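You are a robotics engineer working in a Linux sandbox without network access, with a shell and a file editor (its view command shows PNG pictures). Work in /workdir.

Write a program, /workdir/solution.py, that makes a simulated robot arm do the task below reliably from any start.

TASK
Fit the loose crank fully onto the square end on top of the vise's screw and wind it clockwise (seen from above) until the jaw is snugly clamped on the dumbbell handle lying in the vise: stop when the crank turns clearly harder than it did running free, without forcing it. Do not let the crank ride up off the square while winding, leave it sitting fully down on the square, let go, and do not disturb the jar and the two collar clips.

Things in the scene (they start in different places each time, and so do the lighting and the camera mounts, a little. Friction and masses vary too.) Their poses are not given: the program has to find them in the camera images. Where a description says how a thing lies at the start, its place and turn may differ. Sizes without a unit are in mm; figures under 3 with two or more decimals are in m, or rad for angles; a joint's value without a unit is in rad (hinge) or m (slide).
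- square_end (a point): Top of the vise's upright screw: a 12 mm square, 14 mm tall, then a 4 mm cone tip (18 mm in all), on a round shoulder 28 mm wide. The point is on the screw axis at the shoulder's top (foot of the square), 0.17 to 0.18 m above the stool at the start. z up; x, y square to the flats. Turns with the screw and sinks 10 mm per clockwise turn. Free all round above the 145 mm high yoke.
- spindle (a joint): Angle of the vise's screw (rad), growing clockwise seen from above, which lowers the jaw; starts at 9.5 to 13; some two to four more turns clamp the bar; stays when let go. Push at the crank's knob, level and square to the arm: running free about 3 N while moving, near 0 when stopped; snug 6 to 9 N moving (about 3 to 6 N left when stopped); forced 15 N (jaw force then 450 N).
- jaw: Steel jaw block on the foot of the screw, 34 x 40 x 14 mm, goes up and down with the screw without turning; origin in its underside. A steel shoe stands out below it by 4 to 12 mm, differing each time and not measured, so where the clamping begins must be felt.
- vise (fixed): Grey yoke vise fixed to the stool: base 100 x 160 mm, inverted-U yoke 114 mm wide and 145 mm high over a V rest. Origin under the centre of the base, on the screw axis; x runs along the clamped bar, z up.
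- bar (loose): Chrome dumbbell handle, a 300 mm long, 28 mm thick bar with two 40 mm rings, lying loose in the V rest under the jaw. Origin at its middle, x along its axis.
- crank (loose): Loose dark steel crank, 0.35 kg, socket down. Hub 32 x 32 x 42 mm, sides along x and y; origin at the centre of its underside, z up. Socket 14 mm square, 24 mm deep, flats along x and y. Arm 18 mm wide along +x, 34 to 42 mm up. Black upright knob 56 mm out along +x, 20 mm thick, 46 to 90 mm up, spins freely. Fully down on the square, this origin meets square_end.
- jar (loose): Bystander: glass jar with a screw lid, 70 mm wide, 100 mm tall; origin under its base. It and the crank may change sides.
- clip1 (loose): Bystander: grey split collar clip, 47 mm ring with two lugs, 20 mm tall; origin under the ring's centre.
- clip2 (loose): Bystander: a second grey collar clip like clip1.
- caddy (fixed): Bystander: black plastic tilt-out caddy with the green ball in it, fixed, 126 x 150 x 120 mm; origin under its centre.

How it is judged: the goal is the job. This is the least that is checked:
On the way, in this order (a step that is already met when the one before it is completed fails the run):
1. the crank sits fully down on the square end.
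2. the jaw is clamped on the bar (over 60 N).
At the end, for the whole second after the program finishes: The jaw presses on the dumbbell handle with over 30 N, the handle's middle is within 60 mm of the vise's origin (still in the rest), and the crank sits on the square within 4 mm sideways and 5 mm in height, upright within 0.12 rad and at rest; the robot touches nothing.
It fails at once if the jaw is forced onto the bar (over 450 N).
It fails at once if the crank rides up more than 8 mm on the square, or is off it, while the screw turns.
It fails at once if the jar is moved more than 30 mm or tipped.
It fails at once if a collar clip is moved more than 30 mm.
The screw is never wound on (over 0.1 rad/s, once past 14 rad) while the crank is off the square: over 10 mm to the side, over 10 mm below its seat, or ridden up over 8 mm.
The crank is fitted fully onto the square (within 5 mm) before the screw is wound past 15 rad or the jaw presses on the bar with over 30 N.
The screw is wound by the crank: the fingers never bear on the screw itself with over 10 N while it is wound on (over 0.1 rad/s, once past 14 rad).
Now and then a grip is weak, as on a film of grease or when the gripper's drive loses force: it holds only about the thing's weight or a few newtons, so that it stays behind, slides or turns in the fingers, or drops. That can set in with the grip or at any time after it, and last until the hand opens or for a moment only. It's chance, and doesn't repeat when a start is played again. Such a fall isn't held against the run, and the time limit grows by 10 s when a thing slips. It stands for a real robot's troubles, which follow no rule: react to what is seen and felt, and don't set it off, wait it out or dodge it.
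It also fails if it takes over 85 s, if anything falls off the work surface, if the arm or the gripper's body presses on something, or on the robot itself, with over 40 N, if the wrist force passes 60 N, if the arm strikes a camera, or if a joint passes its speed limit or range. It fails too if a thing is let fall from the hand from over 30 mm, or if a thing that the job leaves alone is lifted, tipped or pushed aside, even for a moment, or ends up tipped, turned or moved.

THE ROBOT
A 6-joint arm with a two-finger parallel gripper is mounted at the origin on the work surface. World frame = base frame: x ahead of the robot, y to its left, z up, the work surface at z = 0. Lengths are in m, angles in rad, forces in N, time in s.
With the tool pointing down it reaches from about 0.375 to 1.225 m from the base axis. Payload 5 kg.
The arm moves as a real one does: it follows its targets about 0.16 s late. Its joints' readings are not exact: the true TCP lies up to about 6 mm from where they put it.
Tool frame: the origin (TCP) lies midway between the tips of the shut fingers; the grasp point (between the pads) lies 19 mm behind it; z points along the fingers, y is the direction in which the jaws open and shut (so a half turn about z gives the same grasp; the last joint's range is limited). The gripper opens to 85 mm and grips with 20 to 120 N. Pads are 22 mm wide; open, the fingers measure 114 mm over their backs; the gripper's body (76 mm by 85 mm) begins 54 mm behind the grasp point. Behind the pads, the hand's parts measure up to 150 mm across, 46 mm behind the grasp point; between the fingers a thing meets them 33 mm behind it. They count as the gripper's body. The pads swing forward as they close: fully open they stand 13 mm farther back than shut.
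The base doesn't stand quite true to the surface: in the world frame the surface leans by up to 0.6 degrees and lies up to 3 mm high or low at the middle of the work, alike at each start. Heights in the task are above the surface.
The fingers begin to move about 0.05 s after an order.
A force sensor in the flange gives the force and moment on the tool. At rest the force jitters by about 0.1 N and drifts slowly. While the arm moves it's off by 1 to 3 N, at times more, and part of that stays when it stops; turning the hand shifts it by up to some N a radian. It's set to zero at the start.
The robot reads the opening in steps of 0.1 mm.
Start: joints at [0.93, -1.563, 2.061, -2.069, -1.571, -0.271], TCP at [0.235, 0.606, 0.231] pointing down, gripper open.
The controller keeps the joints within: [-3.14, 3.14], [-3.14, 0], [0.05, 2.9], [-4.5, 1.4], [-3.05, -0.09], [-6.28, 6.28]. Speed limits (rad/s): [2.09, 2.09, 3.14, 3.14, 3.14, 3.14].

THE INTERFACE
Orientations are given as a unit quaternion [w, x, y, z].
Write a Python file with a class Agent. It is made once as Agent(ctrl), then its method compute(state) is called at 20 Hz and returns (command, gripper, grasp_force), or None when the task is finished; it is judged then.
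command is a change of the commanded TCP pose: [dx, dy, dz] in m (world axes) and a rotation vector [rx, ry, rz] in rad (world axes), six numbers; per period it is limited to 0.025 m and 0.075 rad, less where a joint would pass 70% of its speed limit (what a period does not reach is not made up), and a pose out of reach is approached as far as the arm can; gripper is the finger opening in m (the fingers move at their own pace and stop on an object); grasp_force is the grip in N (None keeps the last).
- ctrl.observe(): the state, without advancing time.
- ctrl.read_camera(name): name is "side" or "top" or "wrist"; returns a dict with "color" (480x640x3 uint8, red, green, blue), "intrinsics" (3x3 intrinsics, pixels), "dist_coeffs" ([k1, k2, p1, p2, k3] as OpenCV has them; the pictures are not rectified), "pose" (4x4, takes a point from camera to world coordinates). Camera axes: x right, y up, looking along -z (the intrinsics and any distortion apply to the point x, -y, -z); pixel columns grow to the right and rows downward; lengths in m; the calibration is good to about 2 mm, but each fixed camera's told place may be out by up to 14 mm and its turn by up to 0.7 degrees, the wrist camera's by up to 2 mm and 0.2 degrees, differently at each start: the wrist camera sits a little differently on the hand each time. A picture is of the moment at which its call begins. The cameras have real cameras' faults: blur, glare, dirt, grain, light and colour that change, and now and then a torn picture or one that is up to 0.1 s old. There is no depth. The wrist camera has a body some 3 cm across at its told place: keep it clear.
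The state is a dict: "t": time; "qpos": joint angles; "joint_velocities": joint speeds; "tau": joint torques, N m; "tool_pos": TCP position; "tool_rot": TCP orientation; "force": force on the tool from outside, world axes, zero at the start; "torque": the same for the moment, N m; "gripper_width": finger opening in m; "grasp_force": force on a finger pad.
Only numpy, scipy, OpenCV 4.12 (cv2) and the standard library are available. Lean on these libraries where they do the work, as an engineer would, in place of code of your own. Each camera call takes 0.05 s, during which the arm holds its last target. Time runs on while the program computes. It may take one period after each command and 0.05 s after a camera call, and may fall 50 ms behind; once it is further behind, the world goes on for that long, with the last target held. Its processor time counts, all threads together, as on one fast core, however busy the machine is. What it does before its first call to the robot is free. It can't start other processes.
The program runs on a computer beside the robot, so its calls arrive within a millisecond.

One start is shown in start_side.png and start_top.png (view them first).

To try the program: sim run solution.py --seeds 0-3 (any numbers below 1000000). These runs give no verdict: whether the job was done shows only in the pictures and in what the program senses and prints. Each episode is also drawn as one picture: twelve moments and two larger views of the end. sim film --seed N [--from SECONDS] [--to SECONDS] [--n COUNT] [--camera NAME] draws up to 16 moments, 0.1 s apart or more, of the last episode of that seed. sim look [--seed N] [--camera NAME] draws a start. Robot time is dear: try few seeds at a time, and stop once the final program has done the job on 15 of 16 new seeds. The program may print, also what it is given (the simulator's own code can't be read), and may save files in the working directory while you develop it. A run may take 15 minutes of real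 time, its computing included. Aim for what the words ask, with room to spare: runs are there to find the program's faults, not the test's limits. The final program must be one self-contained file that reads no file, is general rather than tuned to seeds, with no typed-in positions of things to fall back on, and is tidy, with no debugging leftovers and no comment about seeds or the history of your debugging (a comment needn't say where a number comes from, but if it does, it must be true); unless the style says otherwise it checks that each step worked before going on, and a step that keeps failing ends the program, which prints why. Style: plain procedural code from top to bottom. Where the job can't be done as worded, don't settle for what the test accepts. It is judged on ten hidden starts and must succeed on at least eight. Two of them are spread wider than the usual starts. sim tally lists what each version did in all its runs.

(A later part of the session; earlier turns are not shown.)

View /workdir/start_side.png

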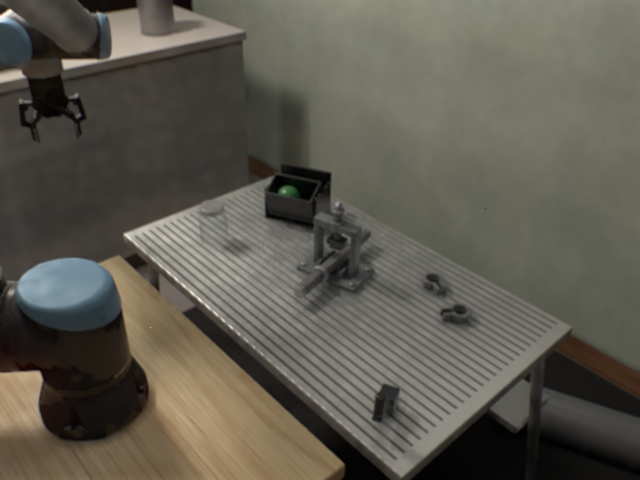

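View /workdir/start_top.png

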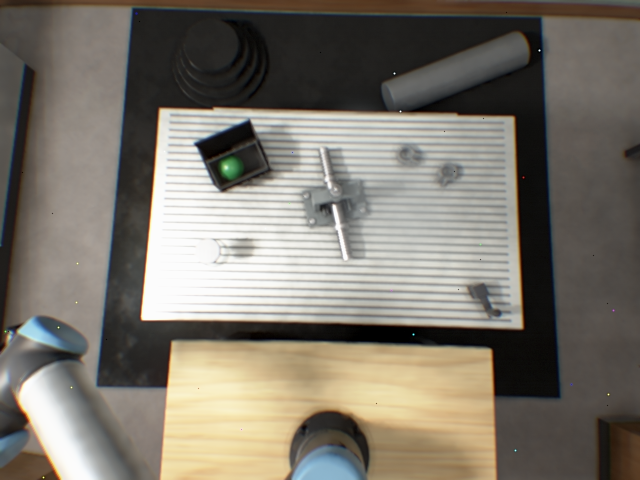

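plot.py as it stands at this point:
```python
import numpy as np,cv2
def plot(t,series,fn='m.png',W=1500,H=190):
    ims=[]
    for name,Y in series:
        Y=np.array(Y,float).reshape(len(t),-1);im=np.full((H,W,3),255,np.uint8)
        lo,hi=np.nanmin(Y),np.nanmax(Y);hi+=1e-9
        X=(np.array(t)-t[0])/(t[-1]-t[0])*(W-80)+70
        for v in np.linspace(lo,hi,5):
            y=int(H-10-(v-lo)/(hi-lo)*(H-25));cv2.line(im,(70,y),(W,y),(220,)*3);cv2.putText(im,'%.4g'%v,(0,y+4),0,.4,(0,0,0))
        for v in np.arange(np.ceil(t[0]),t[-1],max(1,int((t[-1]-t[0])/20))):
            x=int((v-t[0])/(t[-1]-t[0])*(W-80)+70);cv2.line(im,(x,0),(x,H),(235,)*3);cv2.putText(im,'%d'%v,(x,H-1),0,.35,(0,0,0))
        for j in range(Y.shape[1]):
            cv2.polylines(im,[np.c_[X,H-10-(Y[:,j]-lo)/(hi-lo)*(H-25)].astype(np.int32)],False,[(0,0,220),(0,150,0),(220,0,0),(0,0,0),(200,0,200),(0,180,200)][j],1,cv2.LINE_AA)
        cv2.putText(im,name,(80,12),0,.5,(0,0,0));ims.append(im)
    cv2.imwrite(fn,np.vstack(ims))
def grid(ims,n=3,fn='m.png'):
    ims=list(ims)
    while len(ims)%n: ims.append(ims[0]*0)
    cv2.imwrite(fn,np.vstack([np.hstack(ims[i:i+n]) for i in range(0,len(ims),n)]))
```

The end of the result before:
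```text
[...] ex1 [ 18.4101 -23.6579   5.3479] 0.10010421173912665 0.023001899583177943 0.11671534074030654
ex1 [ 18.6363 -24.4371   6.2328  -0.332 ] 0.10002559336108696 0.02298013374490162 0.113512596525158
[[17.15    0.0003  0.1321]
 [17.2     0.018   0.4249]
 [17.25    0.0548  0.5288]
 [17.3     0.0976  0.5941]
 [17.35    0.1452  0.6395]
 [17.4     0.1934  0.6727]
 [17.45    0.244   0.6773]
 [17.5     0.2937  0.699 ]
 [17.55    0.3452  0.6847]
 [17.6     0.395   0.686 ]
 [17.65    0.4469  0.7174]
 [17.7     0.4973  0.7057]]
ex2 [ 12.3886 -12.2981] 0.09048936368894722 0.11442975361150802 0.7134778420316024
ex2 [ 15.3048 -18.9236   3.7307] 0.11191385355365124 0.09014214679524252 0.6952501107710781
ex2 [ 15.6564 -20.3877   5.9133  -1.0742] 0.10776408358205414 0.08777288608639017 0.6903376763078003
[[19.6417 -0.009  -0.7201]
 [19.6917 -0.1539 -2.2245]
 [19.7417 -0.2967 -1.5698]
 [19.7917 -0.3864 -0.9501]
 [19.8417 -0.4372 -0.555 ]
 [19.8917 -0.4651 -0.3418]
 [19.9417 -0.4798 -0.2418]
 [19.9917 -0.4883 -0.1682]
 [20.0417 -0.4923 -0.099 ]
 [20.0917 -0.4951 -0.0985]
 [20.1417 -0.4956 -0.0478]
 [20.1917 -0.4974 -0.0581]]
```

```bash
cd /workdir; cat > ctl.py <<'E'


# ---------------------------------------------------------------- arm

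def joint_wrench(state, twist):
    """Force and moment on the tool, about the TCP, from the joint torques of a slow arm pointing down.

    The last joint's own torque is mostly inertia, so the moment about the vertical is passed in.
    """
    q = state["qpos"]
    frame, columns = np.diag([-1.0, -1, 1, 1]), []
    for angle, d, a, alpha in zip(q, DH_D, DH_A, DH_ALPHA):
        columns.append(np.r_[np.cross(frame[:3, 2], state["tool_pos"] - frame[:3, 3]), frame[:3, 2]])
        link = np.eye(4)
        link[:3, :3] = rot_z(angle) @ Rotation.from_euler("x", alpha).as_matrix()
        link[:3, 3] = rot_z(angle) @ [a, 0, d]
        frame = frame @ link
    elbow = WRIST_WEIGHT + FOREARM_WEIGHT * np.cos(q[1] + q[2])
    load = np.array([0, elbow + UPPER_ARM_WEIGHT * np.cos(q[1]), elbow, WRIST_WEIGHT, 0, 0]) - state["tau"]
    load[5] = -twist
    return np.linalg.solve(columns, load)


def sense(arm, state):
    """Update the felt force and the twist (moment against clockwise turning).

    The flange sensor's offset changes as the hand turns; the last joint's torque corrects it at steady speed.
    """
    arm.state = state
    speed = state["joint_velocities"][5]
    arm.speeds.append(speed)
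    if np.ptp(arm.speeds) < 0.008:
        drive = state["tau"][5] - WRIST_DRAG * speed
        arm.twist_offset += 0.2 * (state["torque"][2] - drive - arm.twist_offset)
    arm.twists.append(state["torque"][2] - arm.twist_offset)
    arm.twist = np.mean(arm.twists)
    arm.force = joint_wrench(state, arm.twist)[:3] - arm.tare


def step(arm, shift=(0, 0, 0), turn=0.0):
    """The command for one period: shift the target and turn it anticlockwise."""
    arm.pos = arm.pos + shift
    arm.yaw += turn
    return np.r_[shift, 0, 0, turn], arm.opening, GRIP_FORCE


def wait(arm, seconds):
    for _ in range(round(seconds / DT)):
        yield step(arm)


def wrist_angle(pos, yaw):
    """The last joint's angle with the tool pointing down; it grows as the hand turns clockwise."""
    return np.arctan2(pos[1], pos[0]) - np.arcsin(DH_D[3] / np.hypot(pos[0], pos[1])) - yaw


def glide(arm, pos, yaw, speed=0.45):
    """Send the target along a straight line, speeding up and slowing down over RAMP seconds."""
    shift, turn = np.asarray(pos) - arm.pos, yaw - arm.yaw
    wrist_turn = wrist_angle(pos, yaw) - wrist_angle(arm.pos, arm.yaw)
    seconds = max(np.linalg.norm(shift) / speed, abs(turn) / TURN_SPEED, abs(wrist_turn) / 1.6, 0.15)
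    shares = np.convolve(np.ones(int(seconds / DT) + 1), np.ones(round(RAMP / DT)))
    for share in shares / shares.sum():
        yield step(arm, share * shift, share * turn)


def move(arm, pos, yaw, speed=0.45):
    """Glide to a pose and come to rest there."""
    for _ in range(3):
        yield from glide(arm, pos, yaw, speed)
        for k in range(30):
            yield step(arm)
            if k > 2 and np.abs(arm.state["joint_velocities"]).max() < 0.01:
                break
        reached = arm.state["qpos"][0] - arm.state["qpos"][5]
        if np.linalg.norm(arm.state["tool_pos"] - pos) < 0.002 and abs(reached - yaw) < 0.01:
            return
        arm.pos, arm.yaw = arm.state["tool_pos"].copy(), reached
    raise Failure(f"the arm cannot reach {np.round(pos, 3)}")


def zero_force(arm):
    samples = []
    for _ in range(4):
        yield step(arm)
        samples.append(arm.force)
    arm.tare = arm.tare + np.mean(samples, axis=0)
    arm.force = np.zeros(3)


def comply(arm, press, turn=0.0, sink=0.0):
    """One period of giving way sideways while pressing down with the given force."""
    shift = np.clip((arm.force - [0, 0, press]) * GIVE, -0.0006, 0.0006)
    return step(arm, shift - [0, 0, sink], turn)


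def look(arm, camera="wrist"):
    return make_view([arm.ctrl.read_camera(camera) for _ in range(2)])


def behind(target, height, yaw, distance):
    """TCP position that leaves the target the given distance towards the wrist camera's side."""
    return np.r_[target[:2], height] - rot_z(yaw) @ [distance, 0, 0]


# ---------------------------------------------------------------- finding things

def find_vise(arm, candidates):
    """The vise's pose, from two opposite views; their difference is the wrist camera's mounting error."""
    for guess in candidates:
        yaw, fits = guess[3] + np.pi / 2, []
        for side in (0, np.pi):
            for _ in range(2):
                yield from move(arm, behind(guess, TRAVEL_HEIGHT, yaw + side, 0.03), yaw + side)
                view = look(arm)
                reach, spread = (0.01, 0.06) if fits else (0.06, 0.42)
                starts = search(view, VISE, guess, reach, guess[3] + np.arange(-spread, spread + 0.01, 0.06), False)
                score, pose = refine(view, VISE, starts, False, True)
                print('vise', score, pose)
                if score > VISE_SCORE:
                    fits.append(pose)
                    guess = pose
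                    break
            else:
                break
        if len(fits) == 2 and np.linalg.norm((fits[0] - fits[1])[:2]) < 0.012:
            vise = np.mean(fits, axis=0)
            arm.camera_error = rot_z(-yaw) @ np.r_[(fits[0] - vise)[:2], 0]
            return vise
    raise Failure("the vise was not found")


def see_crank(arm, guess, reach, yaws):
    """(score, pose) of the upright crank near the guess, in the wrist camera."""
    view = look(arm)
    score, pose = refine(view, CRANK, search(view, CRANK, guess, reach, yaws, True), True, False)
    pose[:3] -= rot_z(arm.yaw) @ arm.camera_error
    print('crank', score, pose)
    return score, pose


def grasp_yaw(arm, crank, vise):
    """Hand yaw that closes the fingers across the hub: near the present one, the camera clear of the vise."""
    def cost(yaw):
        camera = crank[:3] + rot_z(yaw) @ [CAMERA_REACH, 0, 0]
        crowded = np.linalg.norm((camera - vise[:3])[:2]) < 0.12
        wrist = wrist_angle(crank, yaw)
        return abs(yaw - arm.yaw) + abs(wrist - FIT_WRIST) + 20 * crowded + 100 * (abs(wrist) > WRIST_LIMIT)

    return min(crank[3] + np.pi * np.arange(-4, 5), key=cost)


def find_crank(arm, candidates, vise):
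    """Check the candidates with the wrist camera and end up above the crank, ready to grasp it."""
    for guess in candidates:
        guess = np.r_[guess[:2], vise[2], guess[3]]
        yaw = grasp_yaw(arm, guess, vise)
        yield from move(arm, behind(guess, TRAVEL_HEIGHT, yaw, 0.04), yaw)
        score, far = see_crank(arm, guess, 0.07, np.arange(-np.pi, np.pi, 0.15))
        if score < CRANK_SCORE:
            continue
        yaw = grasp_yaw(arm, far, vise)
        if abs(yaw - arm.yaw) > 0.5:
            yield from glide(arm, np.r_[far[:2], TRAVEL_HEIGHT], yaw)
        yield from move(arm, far[:3] + [0, 0, 0.14], yaw)
        score, near = see_crank(arm, far, 0.01, far[3] + np.array([-0.1, 0, 0.1]))
        if score > CRANK_SCORE:
            return (far + 2 * near) / 3
        yield from glide(arm, np.r_[far[:2], TRAVEL_HEIGHT], yaw)
    raise Failure("the crank was not found standing on its hub")


# ---------------------------------------------------------------- handling the crank

def holding(arm):
    return abs(arm.state["gripper_width"] - HUB_WIDTH) < 0.0025 and arm.state["grasp_force"] > GRIP_FORCE / 2


def grasp(arm, crank, yaw):
    arm.opening = CLEAR_OPENING
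    yield from move(arm, crank[:3] + [0, 0, GRIP_HEIGHT], yaw, 0.25)
    yield from zero_force(arm)
    arm.opening = 0
    yield from wait(arm, 0.45)


def release(arm):
    """Open the fingers and rise until they are above the knob."""
    arm.opening = CLEAR_OPENING
    yield from wait(arm, 0.35)
    yield from glide(arm, arm.pos + [0, 0, 0.1], arm.yaw, 0.25)


def press_home(arm):
    """Press down, rocking within the socket's play, until the crank sinks no farther."""
    heights = deque(maxlen=9)
    for k in range(120):
        yield comply(arm, 12, 0.008 * np.cos(k * np.pi / 8))
        heights.append(arm.pos[2])
        if len(heights) == heights.maxlen and np.ptp(heights) < 0.0004:
            return


def fit(arm, vise):
    """Lower the held crank onto the square, turning it anticlockwise until it drops on. True if it is seated."""
    def height():
        return arm.state["tool_pos"][2] - GRIP_HEIGHT - vise[2]

    yield from zero_force(arm)
    while arm.force[2] < 3 and height() > SEAT_HEIGHT - 0.015:
        yield comply(arm, 20)
    for _ in range(6):
        yield comply(arm, 8)
    touch = height()
    print('touch', touch)
    if touch > SEAT_HEIGHT + 0.004:
        while arm.state["qpos"][5] > 0.15 - WRIST_LIMIT and height() > touch - 0.002 and arm.twist > -0.1:
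            yield comply(arm, 8, 0.025)
    print('drop', height(), arm.twist, arm.state['qpos'][5])
    yield from press_home(arm)
    print('home', height())
    return height() < SEAT_HEIGHT + 0.007


def wind(arm, record):
    """Turn the held crank clockwise until it is snug ("snug"), the wrist runs out ("limit") or the grip fails."""
    speed, outcome = 0.0, "limit"
    while True:
        room = WRIST_LIMIT - wrist_angle(arm.pos, arm.yaw)
        if room < 0.01:
            break
        free = np.median(record[20:]) if len(record) > 40 else FREE_TWIST
        extra = arm.twist - free
        if extra > SNUG_TWIST:
            outcome = "snug"
            break
        if not holding(arm):
            outcome = "slip"
            break
        wanted = TURN_SPEED if extra < 0.06 else CREEP_SPEED
        speed = min(wanted, speed + 0.15, np.sqrt(6 * room))
        turn = min(speed * DT, room)
        yield comply(arm, 6, -turn, turn * PITCH / (2 * np.pi))
        record.append(arm.twist)
    for _ in range(6):
        yield comply(arm, 6)
    print(outcome, free, arm.twist, arm.state['qpos'][5], arm.pos)
    return outcome


def job(arm):
    vises, cranks = survey(look(arm, "top"))
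    vise = yield from find_vise(arm, vises)
    crank = yield from find_crank(arm, cranks, vise)
    yield from grasp(arm, crank, grasp_yaw(arm, crank, vise))
    in_hand = crank[3] - arm.yaw
    yield from glide(arm, np.r_[arm.pos[:2], 0.23], arm.yaw, 0.3)
    yaw = wrist_angle(vise, 0) - FIT_WRIST
    yield from glide(arm, np.r_[vise[:2], 0.23], yaw)
    yield from move(arm, vise[:3] + [0, 0, SEAT_HEIGHT + 0.027 + GRIP_HEIGHT], yaw)
    look(arm)
    if not (yield from fit(arm, vise)):
        raise Failure("no fit")
    record = []
    for _ in range(5):
        outcome = yield from wind(arm, record)
        crank = np.r_[arm.pos - [0, 0, GRIP_HEIGHT], arm.yaw + in_hand]
        yield from release(arm)
        if outcome != "limit":
            break
        in_hand -= 3 * np.pi
        yield from move(arm, arm.pos, arm.yaw + 3 * np.pi)
        see_crank(arm, crank, 0.01, crank[3] + np.array([-0.1, 0, 0.1]))
        yield from grasp(arm, crank, arm.yaw)
    yield from move(arm, arm.pos, arm.yaw)
    print(crank)
    see_crank(arm, crank, 0.01, crank[3] + np.array([-0.1, 0, 0.1]))


class Agent:
    def __init__(self, ctrl):
        state = ctrl.observe()
        self.arm = SimpleNamespace(
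            ctrl=ctrl, state=state, pos=state["tool_pos"].copy(), yaw=state["qpos"][0] - state["qpos"][5],
            opening=0.085, camera_error=np.zeros(3), tare=np.zeros(3), force=np.zeros(3),
            twist=0.0, twist_offset=0.0, twists=deque(maxlen=2), speeds=deque(maxlen=4))
        self.commands = job(self.arm)

    def compute(self, state):
        sense(self.arm, state)
        try:
            return next(self.commands, None)
        except Failure as failure:
            print("Stopped:", failure)
            return None
E
cat > head.py <<'E'
from collections import deque
from types import SimpleNamespace

import cv2
import numpy as np
from scipy.optimize import minimize
from scipy.spatial.transform import Rotation

cv2.setNumThreads(1)

DT = 0.05
DH_D = (0.181, 0, 0, 0.174, 0.12, 0.29)
DH_A = (0, -0.613, -0.571, 0, 0, 0)
DH_ALPHA = (np.pi / 2, 0, 0, np.pi / 2, -np.pi / 2, 0)
UPPER_ARM_WEIGHT, FOREARM_WEIGHT, WRIST_WEIGHT = -97.3, -42.45, -4.1
WRIST_DRAG = 0.1
WRIST_LIMIT = 6.15
FIT_WRIST = -4.15
CAMERA_REACH = 0.083
TURN_SPEED, CREEP_SPEED, RAMP = 1.45, 0.4, 0.35
GIVE = np.array([4e-5, 4e-5, 3e-5])
TRAVEL_HEIGHT = 0.25
GRIP_FORCE, GRIP_HEIGHT, CLEAR_OPENING, HUB_WIDTH = 80, 0.010, 0.055, 0.0315
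SEAT_HEIGHT, PITCH = 0.175, 0.010
FREE_TWIST, SNUG_TWIST = 0.17, 0.22
VISE_SCORE, CRANK_SCORE = 0.22, 0.2


class Failure(Exception):
    """A step that did not work and cannot be put right."""

E
cat > dbg.py <<'E'

import pickle as _pk, os as _os, zlib as _z
np.set_printoptions(precision=4,suppress=True,linewidth=150)
_A=Agent;_look=look;_LOG=[];_FR=[]
def look(arm,camera='wrist'):
    fs=[arm.ctrl.read_camera(camera) for _ in range(2)];_FR.append((arm.state['t'],camera,fs,arm.state,_tag()));return make_view(fs)
def _tag():
    import sys;f=sys._getframe(2);return f.f_code.co_name
class Agent(_A):
    def compute(s,st):
        r=_A.compute(s,st);a=s.arm;g=s.commands;n=[]
        while g is not None and hasattr(g,'gi_code'): n.append(g.gi_code.co_name);g=g.gi_yieldfrom
        _LOG.append(dict(st,W=a.force,tw=a.twist,p=a.pos,y=a.yaw,tag='/'.join(n[1:]),op=a.opening))
        if r is None or 84<st['t']<84.06:
            k=0
            while 1:
                try: f=open('d/r%d.pkl'%k,'xb');break
                except FileExistsError:k+=1
            _pk.dump((_LOG,_FR),f);f.close();print('log',k)
        return r
E
cat > show.py <<'E'
from plot import *;import pickle,sys
L,F=pickle.load(open('d/r%s.pkl'%sys.argv[1],'rb'))
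last=''
for l in L:
    k=l['tag'].split('/')[0]
    if k!=last:print('%.1f %s'%(l['t'],k),end=' | ');last=k
t0=float(sys.argv[2]) if len(sys.argv)>2 else [l['t'] for l in L if 'fit' in l['tag']][0];t1=float(sys.argv[3]) if len(sys.argv)>3 else 999
grid([f[2][0]['color'][...,::-1] for f in F])
g=lambda k:np.array([l[k] for l in L if t0<=l['t']<=t1])
z=g('p')[:,2]
plot(g('t'),[('W',np.clip(g('W'),-20,25)),('tw',np.c_[g('tw'),g('torque')[:,2]]),('z',np.minimum(np.c_[g('tool_pos')[:,2],z],.215)),('xy',g('p')[:,:2]-g('p')[0,:2]),('q6',g('qpos')[:,5]),('gf',g('grasp_force')),('w',np.minimum(g('gripper_width'),.04)),('F',g('force'))],'p.png',W=1800,H=170)
E
mk(){ (cat head.py; sed -n '/^WORK_AREA/,$p' vis.py | grep -v 'SC\.app\|^SC='; cat ctl.py) > solution.py; cat solution.py dbg.py > dev.py; }; mk; sim run dev.py --seeds 0; python3 show.py 0
```

View /workdir/p.png

```text
seed 0: ran (45.91 s, 0.66 s of it while the program computed)
  peaks (forces smoothed over 0.04 s; joint_speed as a share of its limit): {'wrist_N': 14.36, 'joint_speed': 0.46}
  printed:
    vise 0.3286376893520355 [ 0.6582  0.081   0.0003 -0.2842]
    vise 0.4019632935523987 [ 0.6614  0.083  -0.0017 -0.2942]
    crank 0.3597719371318817 [ 0.5229 -0.3189 -0.0007  0.4372]
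    crank 0.40553995966911316 [ 0.5223 -0.3181 -0.0007  0.4158]
    touch 0.18508969960883373
    drop 0.18293882286222643 -0.012757908537613022 -4.299822966995605
    home 0.17401904930970385
    limit 0.16401637840808225 0.12182948352799156 6.137140676950096 [0.6579 0.0807 0.1673]
    crank 0.34308743476867676 [ 0.6586  0.0806  0.1573 -9.2739]
    snug 0.17883027569617577 0.5484658761852246 1.1939663464083214 [0.6582 0.0803 0.1604]
    [  0.6582   0.0803   0.1504 -13.9081]
    crank 0.1056433916091919 [  0.6556   0.0828   0.1504 -13.7866]
    log 0
seed 0 drawn, picture: /workdir/pics/film_4_0.png
1 run
0.0 find_vise | 5.8 find_crank | 8.8 grasp | 10.8 glide | 13.1 move | 13.8 fit | 18.2 wind | 26.1 release | 27.2 move | 34.4 grasp | 36.1 wind | 42.8 release | 43.9 move | 44.5  |
```

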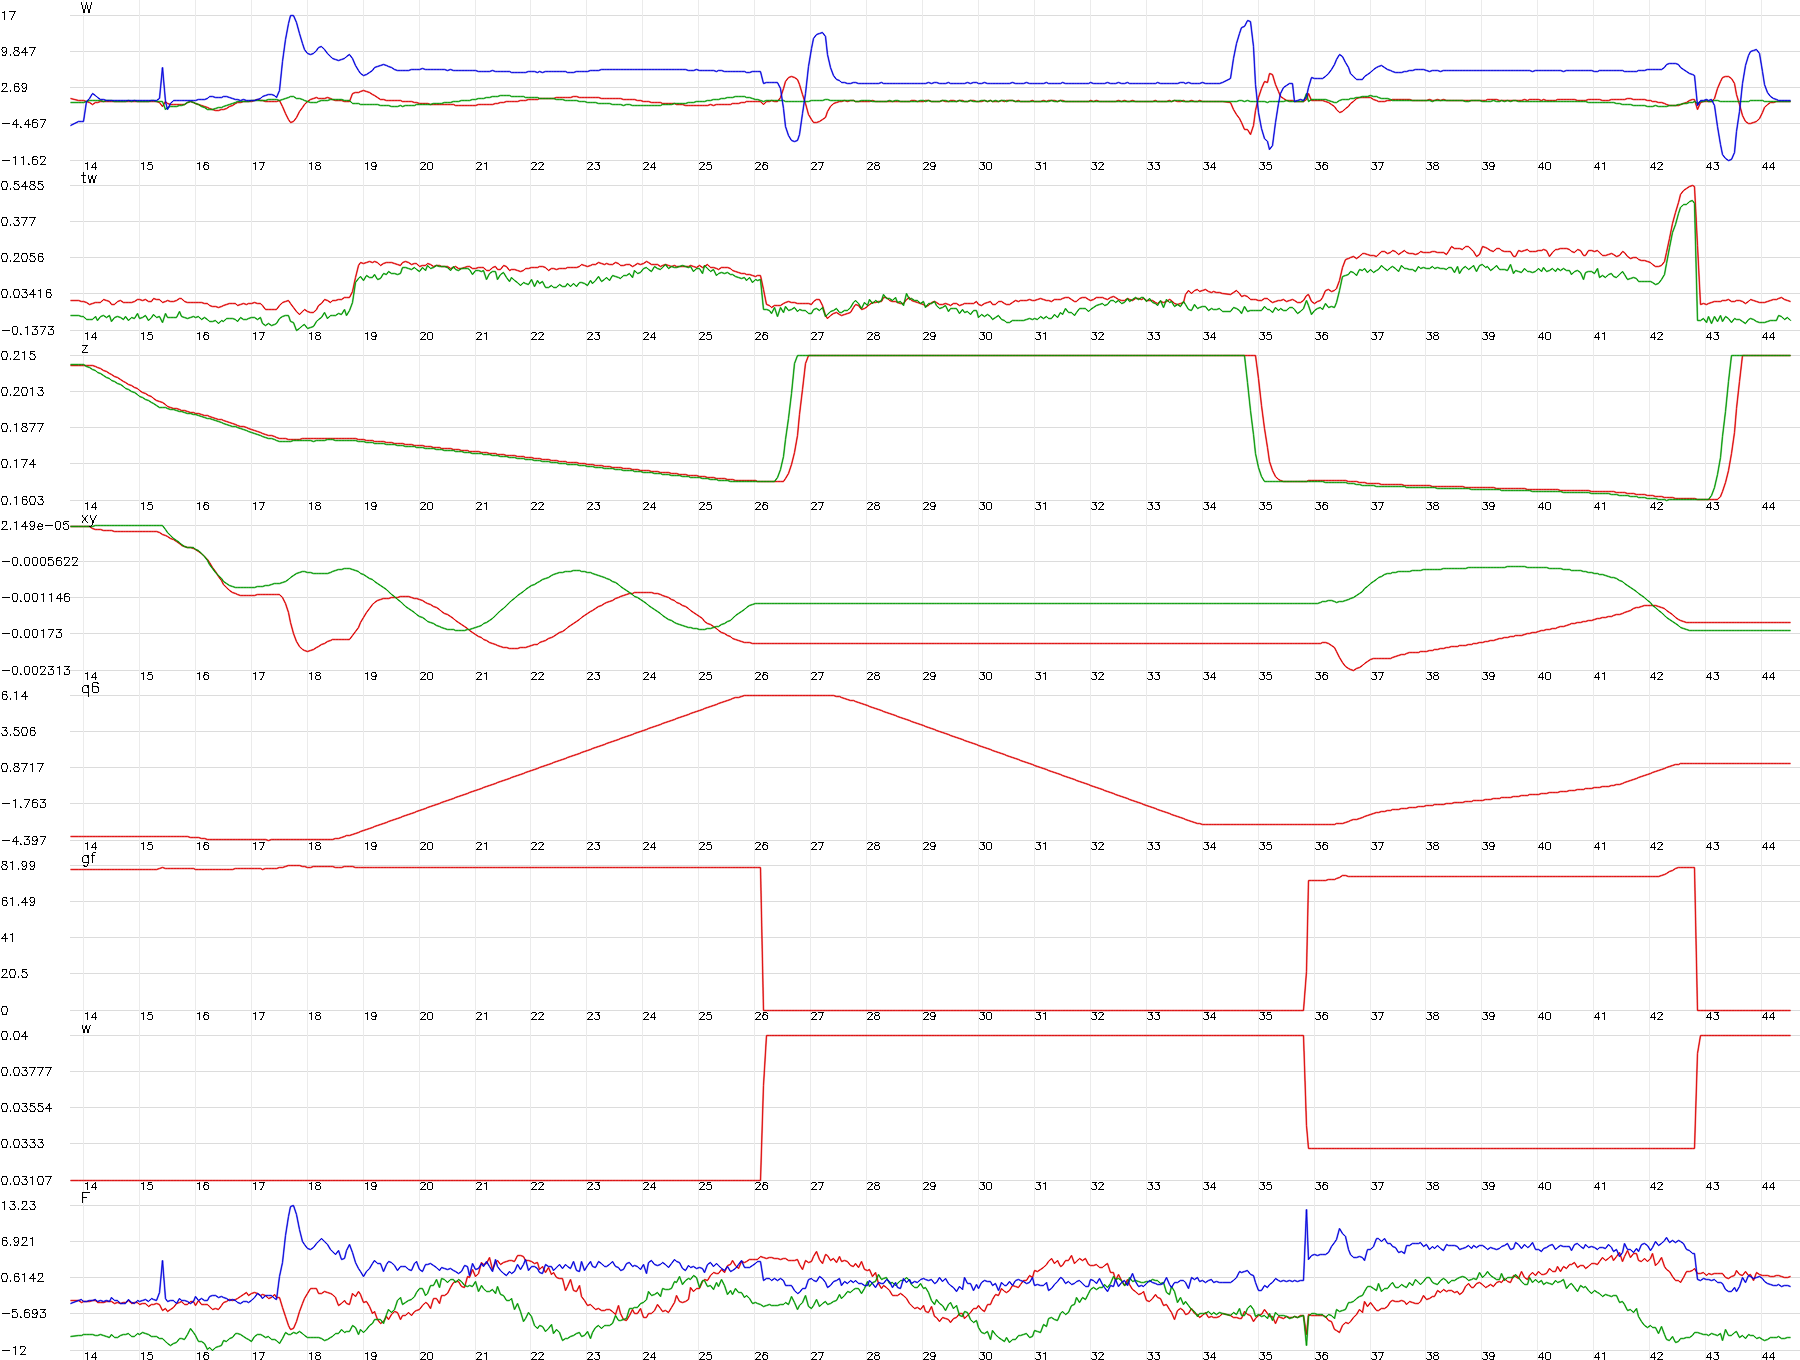

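View /workdir/m.png

View /workdir/pics/film_4_0.png

```bash
cd /workdir; python3 -c "
import pickle,numpy as np
L,F=pickle.load(open('d/r0.pkl','rb'))
for l in L:
  if 41.8<l['t']<43 or 25.7<l['t']<26.3: print('%.2f q %.3f cmd %.3f v %.2f tw %.3f tau %.3f ft %.3f'%(l['t'],l['qpos'][5],l['qpos'][0]-l['y'],l['joint_velocities'][5],l['tw'],l['tau'][5],l['torque'][2]))"
```

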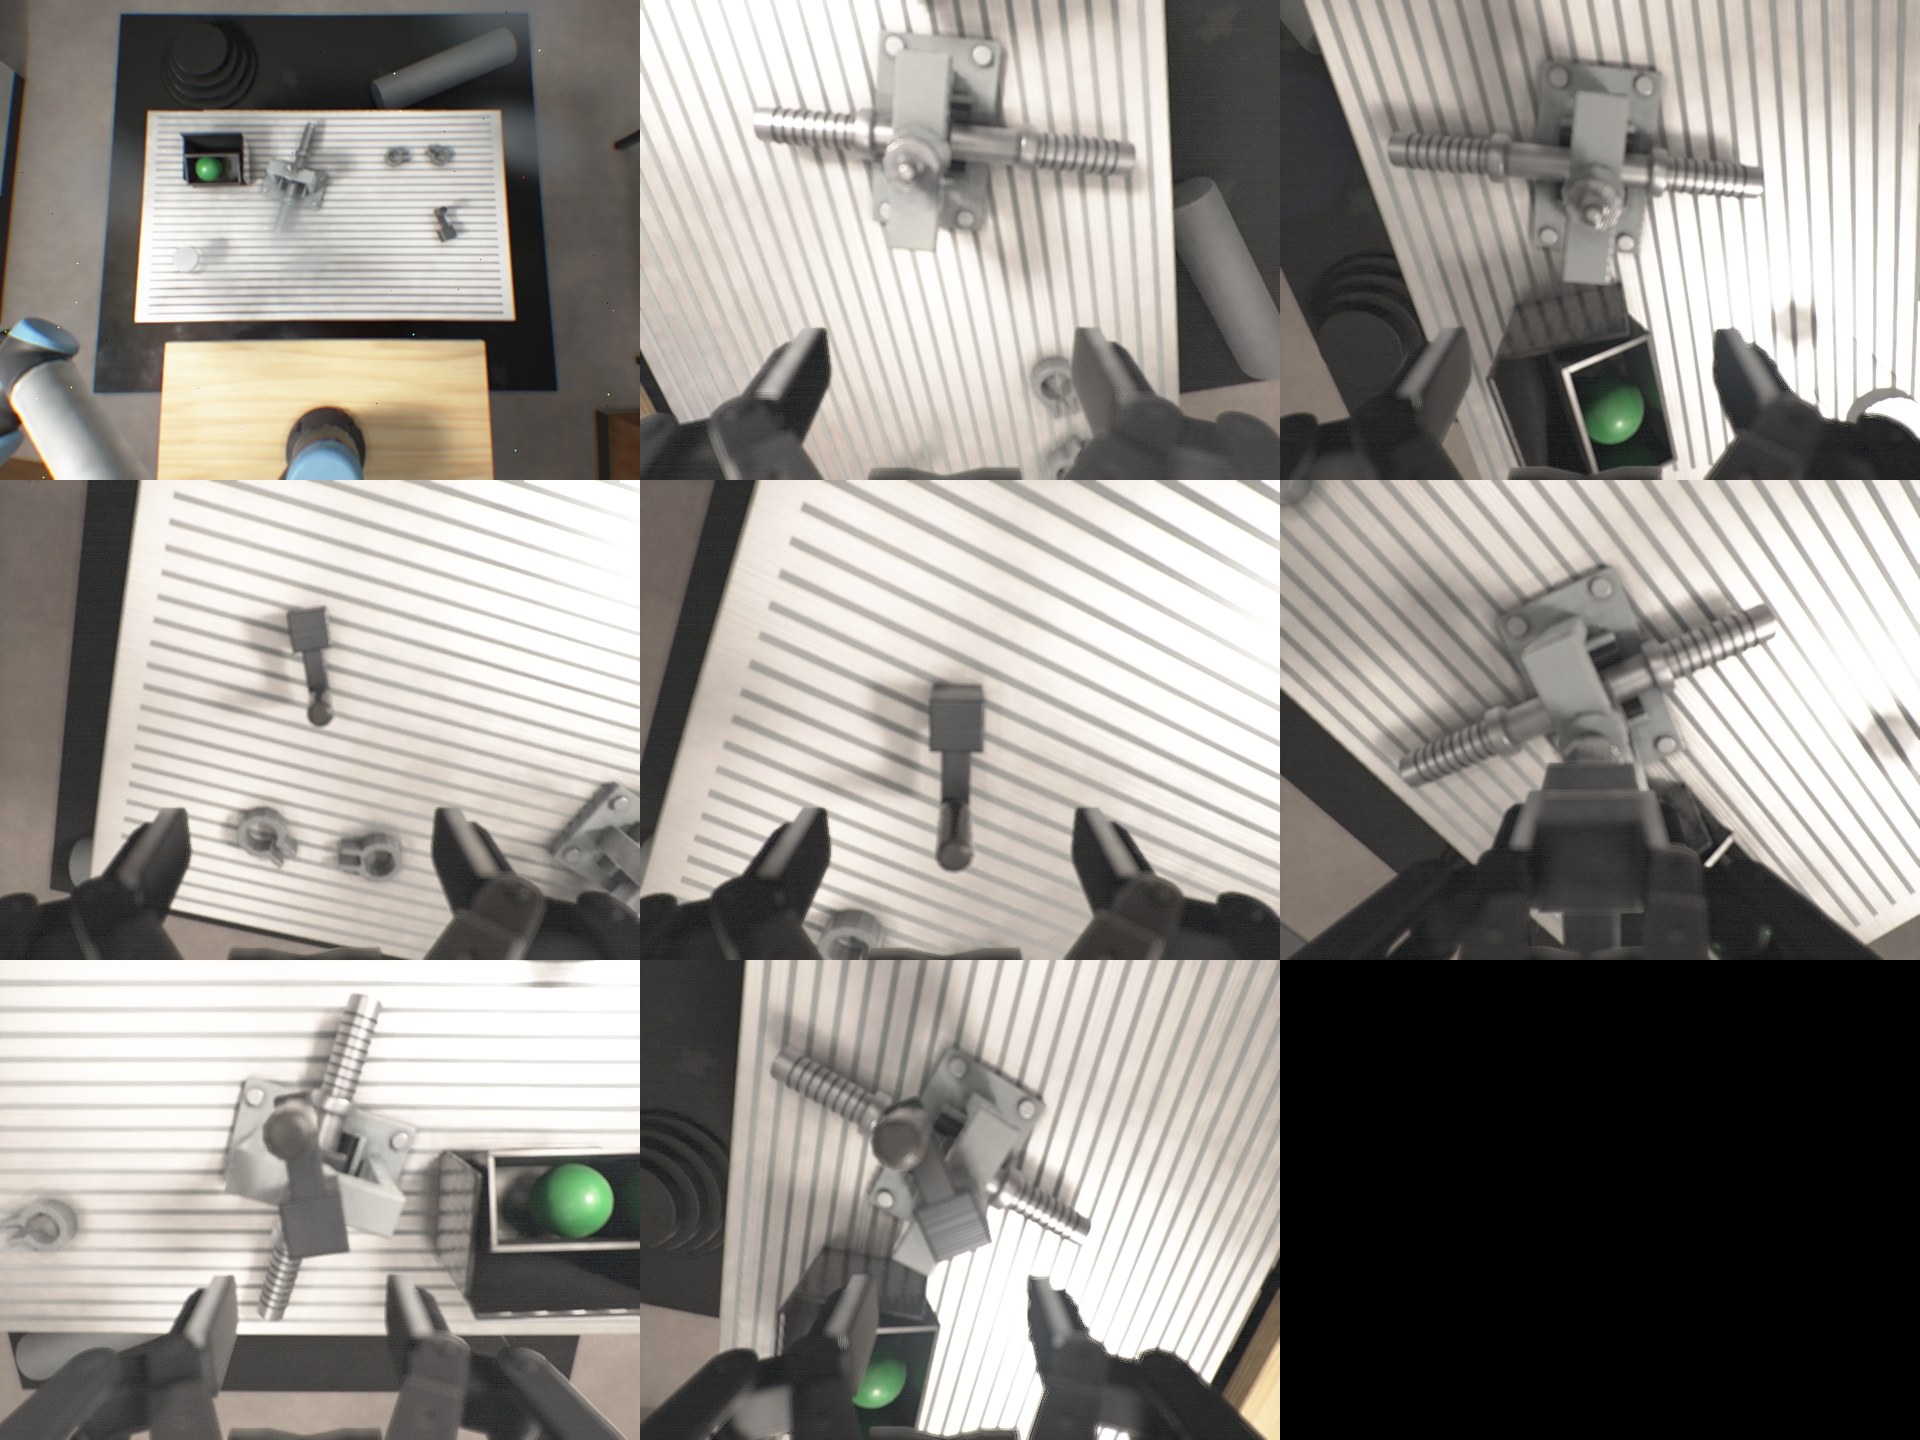

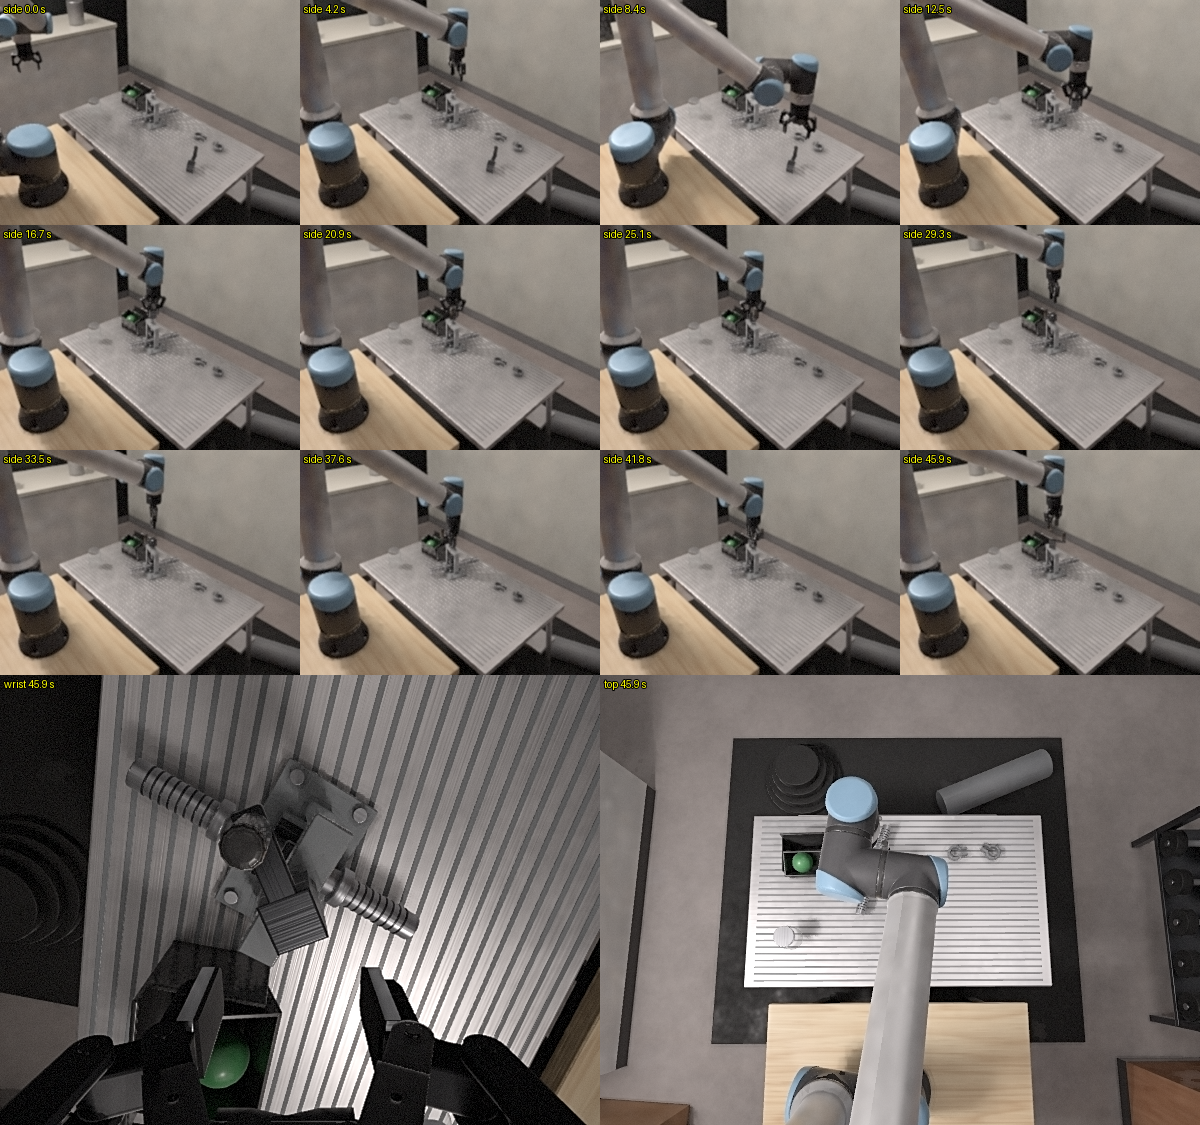

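```text
25.71 q 5.988 cmd 6.140 v 1.01 tw 0.135 tau -1.694 ft 0.111
25.76 q 6.035 cmd 6.140 v 0.85 tw 0.130 tau -1.833 ft 0.105
25.81 q 6.074 cmd 6.140 v 0.69 tw 0.130 tau -2.365 ft 0.110
25.86 q 6.102 cmd 6.140 v 0.45 tw 0.126 tau -2.824 ft 0.097
25.91 q 6.119 cmd 6.140 v 0.26 tw 0.125 tau -1.795 ft 0.109
25.96 q 6.129 cmd 6.140 v 0.14 tw 0.121 tau -0.958 ft 0.089
26.01 q 6.134 cmd 6.140 v 0.08 tw 0.118 tau -0.457 ft 0.103
26.06 q 6.137 cmd 6.140 v 0.04 tw 0.122 tau -0.156 ft 0.096
26.11 q 6.139 cmd 6.140 v 0.02 tw 0.122 tau -0.028 ft 0.104
26.16 q 6.140 cmd 6.140 v 0.01 tw 0.053 tau -0.111 ft -0.042
26.21 q 6.140 cmd 6.140 v 0.01 tw -0.019 tau -0.054 ft -0.040
26.26 q 6.140 cmd 6.140 v 0.00 tw -0.021 tau -0.041 ft -0.047
41.81 q 0.141 cmd 0.434 v 1.44 tw 0.198 tau 0.339 ft 0.092
41.86 q 0.213 cmd 0.506 v 1.44 tw 0.190 tau 0.347 ft 0.090
41.91 q 0.285 cmd 0.579 v 1.44 tw 0.189 tau 0.324 ft 0.090
41.96 q 0.358 cmd 0.651 v 1.44 tw 0.187 tau 0.305 ft 0.092
42.01 q 0.430 cmd 0.724 v 1.44 tw 0.183 tau 0.307 ft 0.093
42.06 q 0.503 cmd 0.796 v 1.44 tw 0.175 tau 0.282 ft 0.087
42.11 q 0.575 cmd 0.868 v 1.44 tw 0.164 tau 0.308 ft 0.078
42.16 q 0.648 cmd 0.941 v 1.44 tw 0.162 tau 0.303 ft 0.083
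42.21 q 0.720 cmd 1.013 v 1.44 tw 0.170 tau 0.299 ft 0.100
42.26 q 0.792 cmd 1.086 v 1.44 tw 0.189 tau 0.351 ft 0.125
42.31 q 0.865 cmd 1.158 v 1.44 tw 0.229 tau 0.404 ft 0.179
42.36 q 0.937 cmd 1.178 v 1.44 tw 0.294 tau 0.469 ft 0.255
42.41 q 1.010 cmd 1.198 v 1.42 tw 0.366 tau -1.249 ft 0.324
42.46 q 1.074 cmd 1.198 v 1.11 tw 0.419 tau -3.953 ft 0.361
42.51 q 1.122 cmd 1.198 v 0.81 tw 0.464 tau -3.270 ft 0.415
42.56 q 1.155 cmd 1.198 v 0.51 tw 0.504 tau -2.991 ft 0.441
42.61 q 1.174 cmd 1.198 v 0.29 tw 0.524 tau -1.684 ft 0.454
42.66 q 1.185 cmd 1.198 v 0.16 tw 0.532 tau -0.683 ft 0.458
42.71 q 1.191 cmd 1.198 v 0.08 tw 0.540 tau -0.125 ft 0.470
42.76 q 1.194 cmd 1.198 v 0.04 tw 0.548 tau 0.189 ft 0.474
42.81 q 1.196 cmd 1.198 v 0.02 tw 0.543 tau 0.359 ft 0.460
42.86 q 1.197 cmd 1.198 v 0.02 tw 0.261 tau -0.170 ft -0.090
42.91 q 1.197 cmd 1.198 v 0.01 tw -0.016 tau -0.071 ft -0.093
42.96 q 1.197 cmd 1.198 v 0.00 tw -0.012 tau -0.036 ft -0.083
```

```bash
cd /workdir; python3 - <<'E'
s=open('ctl.py').read()
s=s.replace('''    speed = state["joint_velocities"][5]
    arm.speeds.append(speed)
    if np.ptp(arm.speeds) < 0.008:
        drive = state["tau"][5] - WRIST_DRAG * speed
        arm.twist_offset += 0.2 *''','''    speed = state["joint_velocities"][5]
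    arm.speeds.append(speed)
    if np.ptp(arm.speeds) < 0.01 and np.ptp(arm.turns) < 1e-4:
        drive = state["tau"][5] - WRIST_DRAG * speed
        arm.twist_offset += 0.3 *''')
s=s.replace("    arm.yaw += turn\n","    arm.yaw += turn\n    arm.turns.append(turn)\n").replace("speeds=deque(maxlen=4))","speeds=deque(maxlen=4), turns=deque([0], maxlen=10), wound=0.0)")
a=s.index("def wind(");b=s.index("def job(")
s=s[:a]+'''def wind(arm, record):
    """Turn the held crank clockwise until it is snug ("snug"), the wrist runs out ("limit") or the grip fails."""
    speed, creep = 0.0, 0.0
    while True:
        room = WRIST_LIMIT - wrist_angle(arm.pos, arm.yaw)
        free = np.median(record[20:]) if len(record) > 40 else FREE_TWIST
        extra = arm.twist - free
        outcome = "snug" if extra > SNUG_TWIST else "limit" if room < 0.01 else None if holding(arm) else "slip"
        if outcome:
            break
        if extra > 0.06:
            if speed > CREEP_SPEED:
                # The target runs ahead of the arm: take some of that lead back.
                yield comply(arm, 6, 0.07 * min(speed, 1))
                for _ in range(3):
                    yield comply(arm, 6)
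                speed = 0
            creep = 0.15
        wanted = CREEP_SPEED if creep > 0 else TURN_SPEED if arm.wound < 9.5 else WIND_SPEED
        speed = min(np.clip(wanted, speed - 0.1, speed + 0.15), np.sqrt(6 * room))
        turn = min(speed * DT, room)
        yield comply(arm, 6, -turn, turn * PITCH / (2 * np.pi))
        creep -= turn
        arm.wound += turn
        record.append(arm.twist)
    for _ in range(5):
        yield comply(arm, 6)
    print(outcome, 'free %.3f end %.3f wound %.2f'%(free, arm.twist, arm.wound), arm.pos, arm.state['gripper_width'], arm.state['grasp_force'])
    for k in range(12):
        yield comply(arm, 6, 0.025 * (k < 7))
    return outcome


'''+s[b:]
s=s.replace('''        see_crank(arm, crank, 0.01, crank[3] + np.array([-0.1, 0, 0.1]))
        yield from grasp(arm, crank, arm.yaw)''','''        print(crank)
        score, seen = see_crank(arm, crank, 0.004, crank[3] + np.arange(-0.4, 0.41, 0.1))
        yield from grasp(arm, crank, seen[3] - in_hand if score > CRANK_SCORE else arm.yaw)''').replace("see_crank(arm, crank, 0.01, crank[3] + np.array([-0.1, 0, 0.1]))","see_crank(arm, crank, 0.004, crank[3] + np.arange(-0.4, 0.41, 0.1))")
s=s.replace("    in_hand = crank[3] - arm.yaw\n","    in_hand = crank[3] - arm.yaw\n    yield from move(arm, arm.pos + [0, 0, 0.012], arm.yaw, 0.05)\n    print('weight', arm.force, arm.state['gripper_width'])\n    look(arm)\n").replace("    record = []\n","    look(arm)\n    record = []\n")
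open('ctl.py','w').write(s)
s=open('head.py').read()
s=s.replace("TURN_SPEED, CREEP_SPEED, RAMP = 1.45, 0.4, 0.35","TURN_SPEED, WIND_SPEED, CREEP_SPEED, RAMP = 1.45, 1.0, 0.2, 0.35")
open('head.py','w').write(s)
E
cat > mk.sh <<'E'
(cat head.py; sed -n '/^WORK_AREA/,$p' vis.py | grep -v 'SC\.app\|^SC='; cat ctl.py) > solution.py; cat solution.py dbg.py > dev.py
E
sh mk.sh; time sim run dev.py --seeds 1-6
```

```text
seed 1: ran (51.16 s, 0.71 s of it while the program computed)
  peaks (forces smoothed over 0.04 s; joint_speed as a share of its limit): {'wrist_N': 20.64, 'joint_speed': 0.49}
  printed:
    vise 0.33301475644111633 [0.4475 0.0778 0.0001 0.2737]
    vise 0.3688025176525116 [ 0.4528  0.0811 -0.0015  0.2736]
    crank 0.28700074553489685 [ 0.5977 -0.2409 -0.0007 -3.135 ]
    crank 0.295585960149765 [ 0.5975 -0.2408 -0.0007 -3.125 ]
    weight [-0.5183  0.3078 -2.5469] 0.031069999999999997
    touch 0.17717162716618445
    drop 0.17717162716618445 0.006029506455447739 -4.150236075430675
    home 0.177151575337832
    limit free 0.166 end 0.157 wound 10.29 [0.4486 0.0785 0.1705] 0.031069999999999997 79.92251223418862
    [  0.4486   0.0783   0.1605 -12.4775]
    crank 0.3323234021663666 [  0.4509   0.0783   0.1605 -12.5034]
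    snug free 0.160 end 0.407 wound 19.87 [0.4505 0.0785 0.1554] 0.031069999999999997 80.15189538476989
    [  0.4505   0.0785   0.1455 -21.8435]
    crank 0.18594858050346375 [  0.4489   0.0782   0.1455 -21.852 ]
    log 2
seed 2: stopped at 12.92 s: the force at the wrist passed 60 N (12.92 s, 0.62 s of it while the program computed)
  peaks (forces smoothed over 0.04 s; joint_speed as a share of its limit): {'wrist_N': 60.37, 'joint_speed': 0.6}
  printed:
    vise 0.30405575037002563 [ 0.3805 -0.2014 -0.0052 -0.0097]
    vise 0.2494593858718872 [ 0.3784 -0.2042 -0.0163 -0.0103]
    crank 0.2799367904663086 [ 0.5322 -0.2459 -0.0107 -0.3569]
    crank 0.24282784759998322 [ 0.5297 -0.2436 -0.0107 -0.3644]
seed 3: ran (56.62 s, 0.62 s of it while the program computed)
  peaks (forces smoothed over 0.04 s; joint_speed as a share of its limit): {'wrist_N': 13.63, 'joint_speed': 0.51}
  printed:
    vise 0.3150225579738617 [0.4699 0.0625 0.0006 0.0318]
    vise 0.38661396503448486 [ 0.4747  0.0631 -0.0027  0.0353]
    crank 0.33573436737060547 [ 0.5476  0.1962 -0.0011  1.2086]
    crank 0.28174763917922974 [ 0.5468  0.1958 -0.0011  1.2169]
    weight [-0.7989 -0.1548 -1.9874] 0.0312
    touch 0.18650361060379733
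    drop 0.18437272222997664 -0.023423937018725423 -5.523743937664953
    home 0.1732716712813597
    limit free 0.160 end 0.153 wound 11.77 [0.4704 0.0623 0.1641] 0.0312 80.20435494370759
    [ 0.4705  0.0622  0.154  -6.2114]
    crank 0.25026774406433105 [ 0.4728  0.0625  0.154  -6.2114]
    snug free 0.159 end 0.397 wound 18.99 [0.4698 0.0623 0.1531] 0.0312 80.22214837583306
    [  0.4704   0.0623   0.1431 -13.1914]
    crank 0.30672571063041687 [  0.4719   0.0607   0.1431 -13.1676]
    log 3
seed 4: ran (22.06 s, 0.66 s of it while the program computed)
  peaks (forces smoothed over 0.04 s; joint_speed as a share of its limit): {'wrist_N': 22.42, 'joint_speed': 0.51}
  printed:
    vise 0.33713391423225403 [ 0.5823 -0.0681 -0.0037 -0.2369]
    vise 0.326558381319046 [ 0.5855 -0.0683 -0.0045 -0.2414]
    crank 0.34855183959007263 [ 0.5907 -0.2601 -0.0041  1.9086]
    crank 0.3313083052635193 [ 0.5897 -0.2598 -0.0041  1.9014]
    weight [-0.3427  0.3355  0.0609] 0.031849999999999996
    touch 0.1874306518666189
    drop 0.187548268207794 -0.0020421776642608157 -6.02479031026416
    home 0.18742582099453023
    Stopped: no fit
    log 1
seed 5: ran (57.13 s, 1.52 s of it while the program computed)
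  peaks (forces smoothed over 0.04 s; joint_speed as a share of its limit): {'wrist_N': 11.58, 'joint_speed': 0.5}
  printed:
    vise 0.38873547315597534 [ 0.4766 -0.1221 -0.0107  0.0325]
    vise 0.3175900876522064 [ 0.4834 -0.1339 -0.0125 -0.0127]
    vise 0.2029644399881363 [ 0.3715 -0.3594 -0.0054  0.4426]
    vise 0.20277337729930878 [ 0.3734 -0.3668  0.0083  0.3951]
    vise 0.33557355403900146 [ 0.6646 -0.207   0.0002 -0.1672]
    vise 0.25700002908706665 [ 0.6559 -0.2147 -0.0035 -0.1828]
    crank 0.3680841624736786 [ 0.41   -0.3769 -0.0016  2.0514]
    crank 0.36443665623664856 [ 0.4089 -0.3768 -0.0016  2.0482]
    weight [-0.5299  0.6743 -1.1602] 0.031069999999999997
    touch 0.15696828401653565
    drop 0.15696828401653565 -0.010132982942001281 -4.150032788134779
    home 0.11476343457209696
    limit free 0.002 end -0.075 wound 10.31 [ 0.66   -0.2106  0.0788] 0.031069999999999997 78.5669609089382
    [ 0.66   -0.2105  0.0668 -6.5355]
    crank 0.05555671826004982 [ 0.6607 -0.2169  0.0668 -6.1033]
    slip free 0.002 end -0.007 wound 10.31 [ 0.66   -0.2105  0.0759] 0.0 0.0
    [ 0.6599 -0.2105  0.0639 -6.3605]
    crank 0.0557364821434021 [ 0.6622 -0.2183  0.0639 -6.1159]
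    log 4
seed 6: ran (53.31 s, 0.61 s of it while the program computed)
  peaks (forces smoothed over 0.04 s; joint_speed as a share of its limit): {'wrist_N': 14.5, 'joint_speed': 0.51}
  printed:
    vise 0.33195310831069946 [ 0.5023  0.079   0.0024 -0.0765]
    vise 0.3029910922050476 [ 0.5038  0.0787  0.0105 -0.0613]
    crank 0.36688530445098877 [0.5469 0.2162 0.0065 2.1713]
    crank 0.32525303959846497 [0.5464 0.2164 0.0065 2.1708]
    weight [-0.6805 -0.1959 -1.8442] 0.030809999999999997
    touch 0.18627900910139567
    drop 0.18416995266915165 -0.003134909844928674 -5.024576641937791
    home 0.1728430552136517
    limit free 0.158 end 0.191 wound 11.26 [0.5034 0.0789 0.172 ] 0.030809999999999997 80.17255449551158
    [ 0.5035  0.0787  0.162  -6.1636]
    crank 0.29793426394462585 [ 0.5023  0.0778  0.162  -6.1625]
    snug free 0.157 end 0.409 wound 18.20 [0.503  0.0787 0.1612] 0.030809999999999997 80.08984255604446
    [  0.5031   0.0786   0.1512 -12.8525]
    crank 0.2723011076450348 [  0.5022   0.0783   0.1512 -12.8548]
    log 5
seed 1 drawn, picture: /workdir/pics/film_10_1.png
seed 2 drawn, picture: /workdir/pics/film_10_2.png
seed 3 drawn, picture: /workdir/pics/film_10_3.png
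seed 4 drawn, picture: /workdir/pics/film_10_4.png
seed 5 drawn, picture: /workdir/pics/film_10_5.png
seed 6 drawn, picture: /workdir/pics/film_10_6.png
6 run

real	1m52.171s
user	0m0.023s
sys	0m0.008s
```

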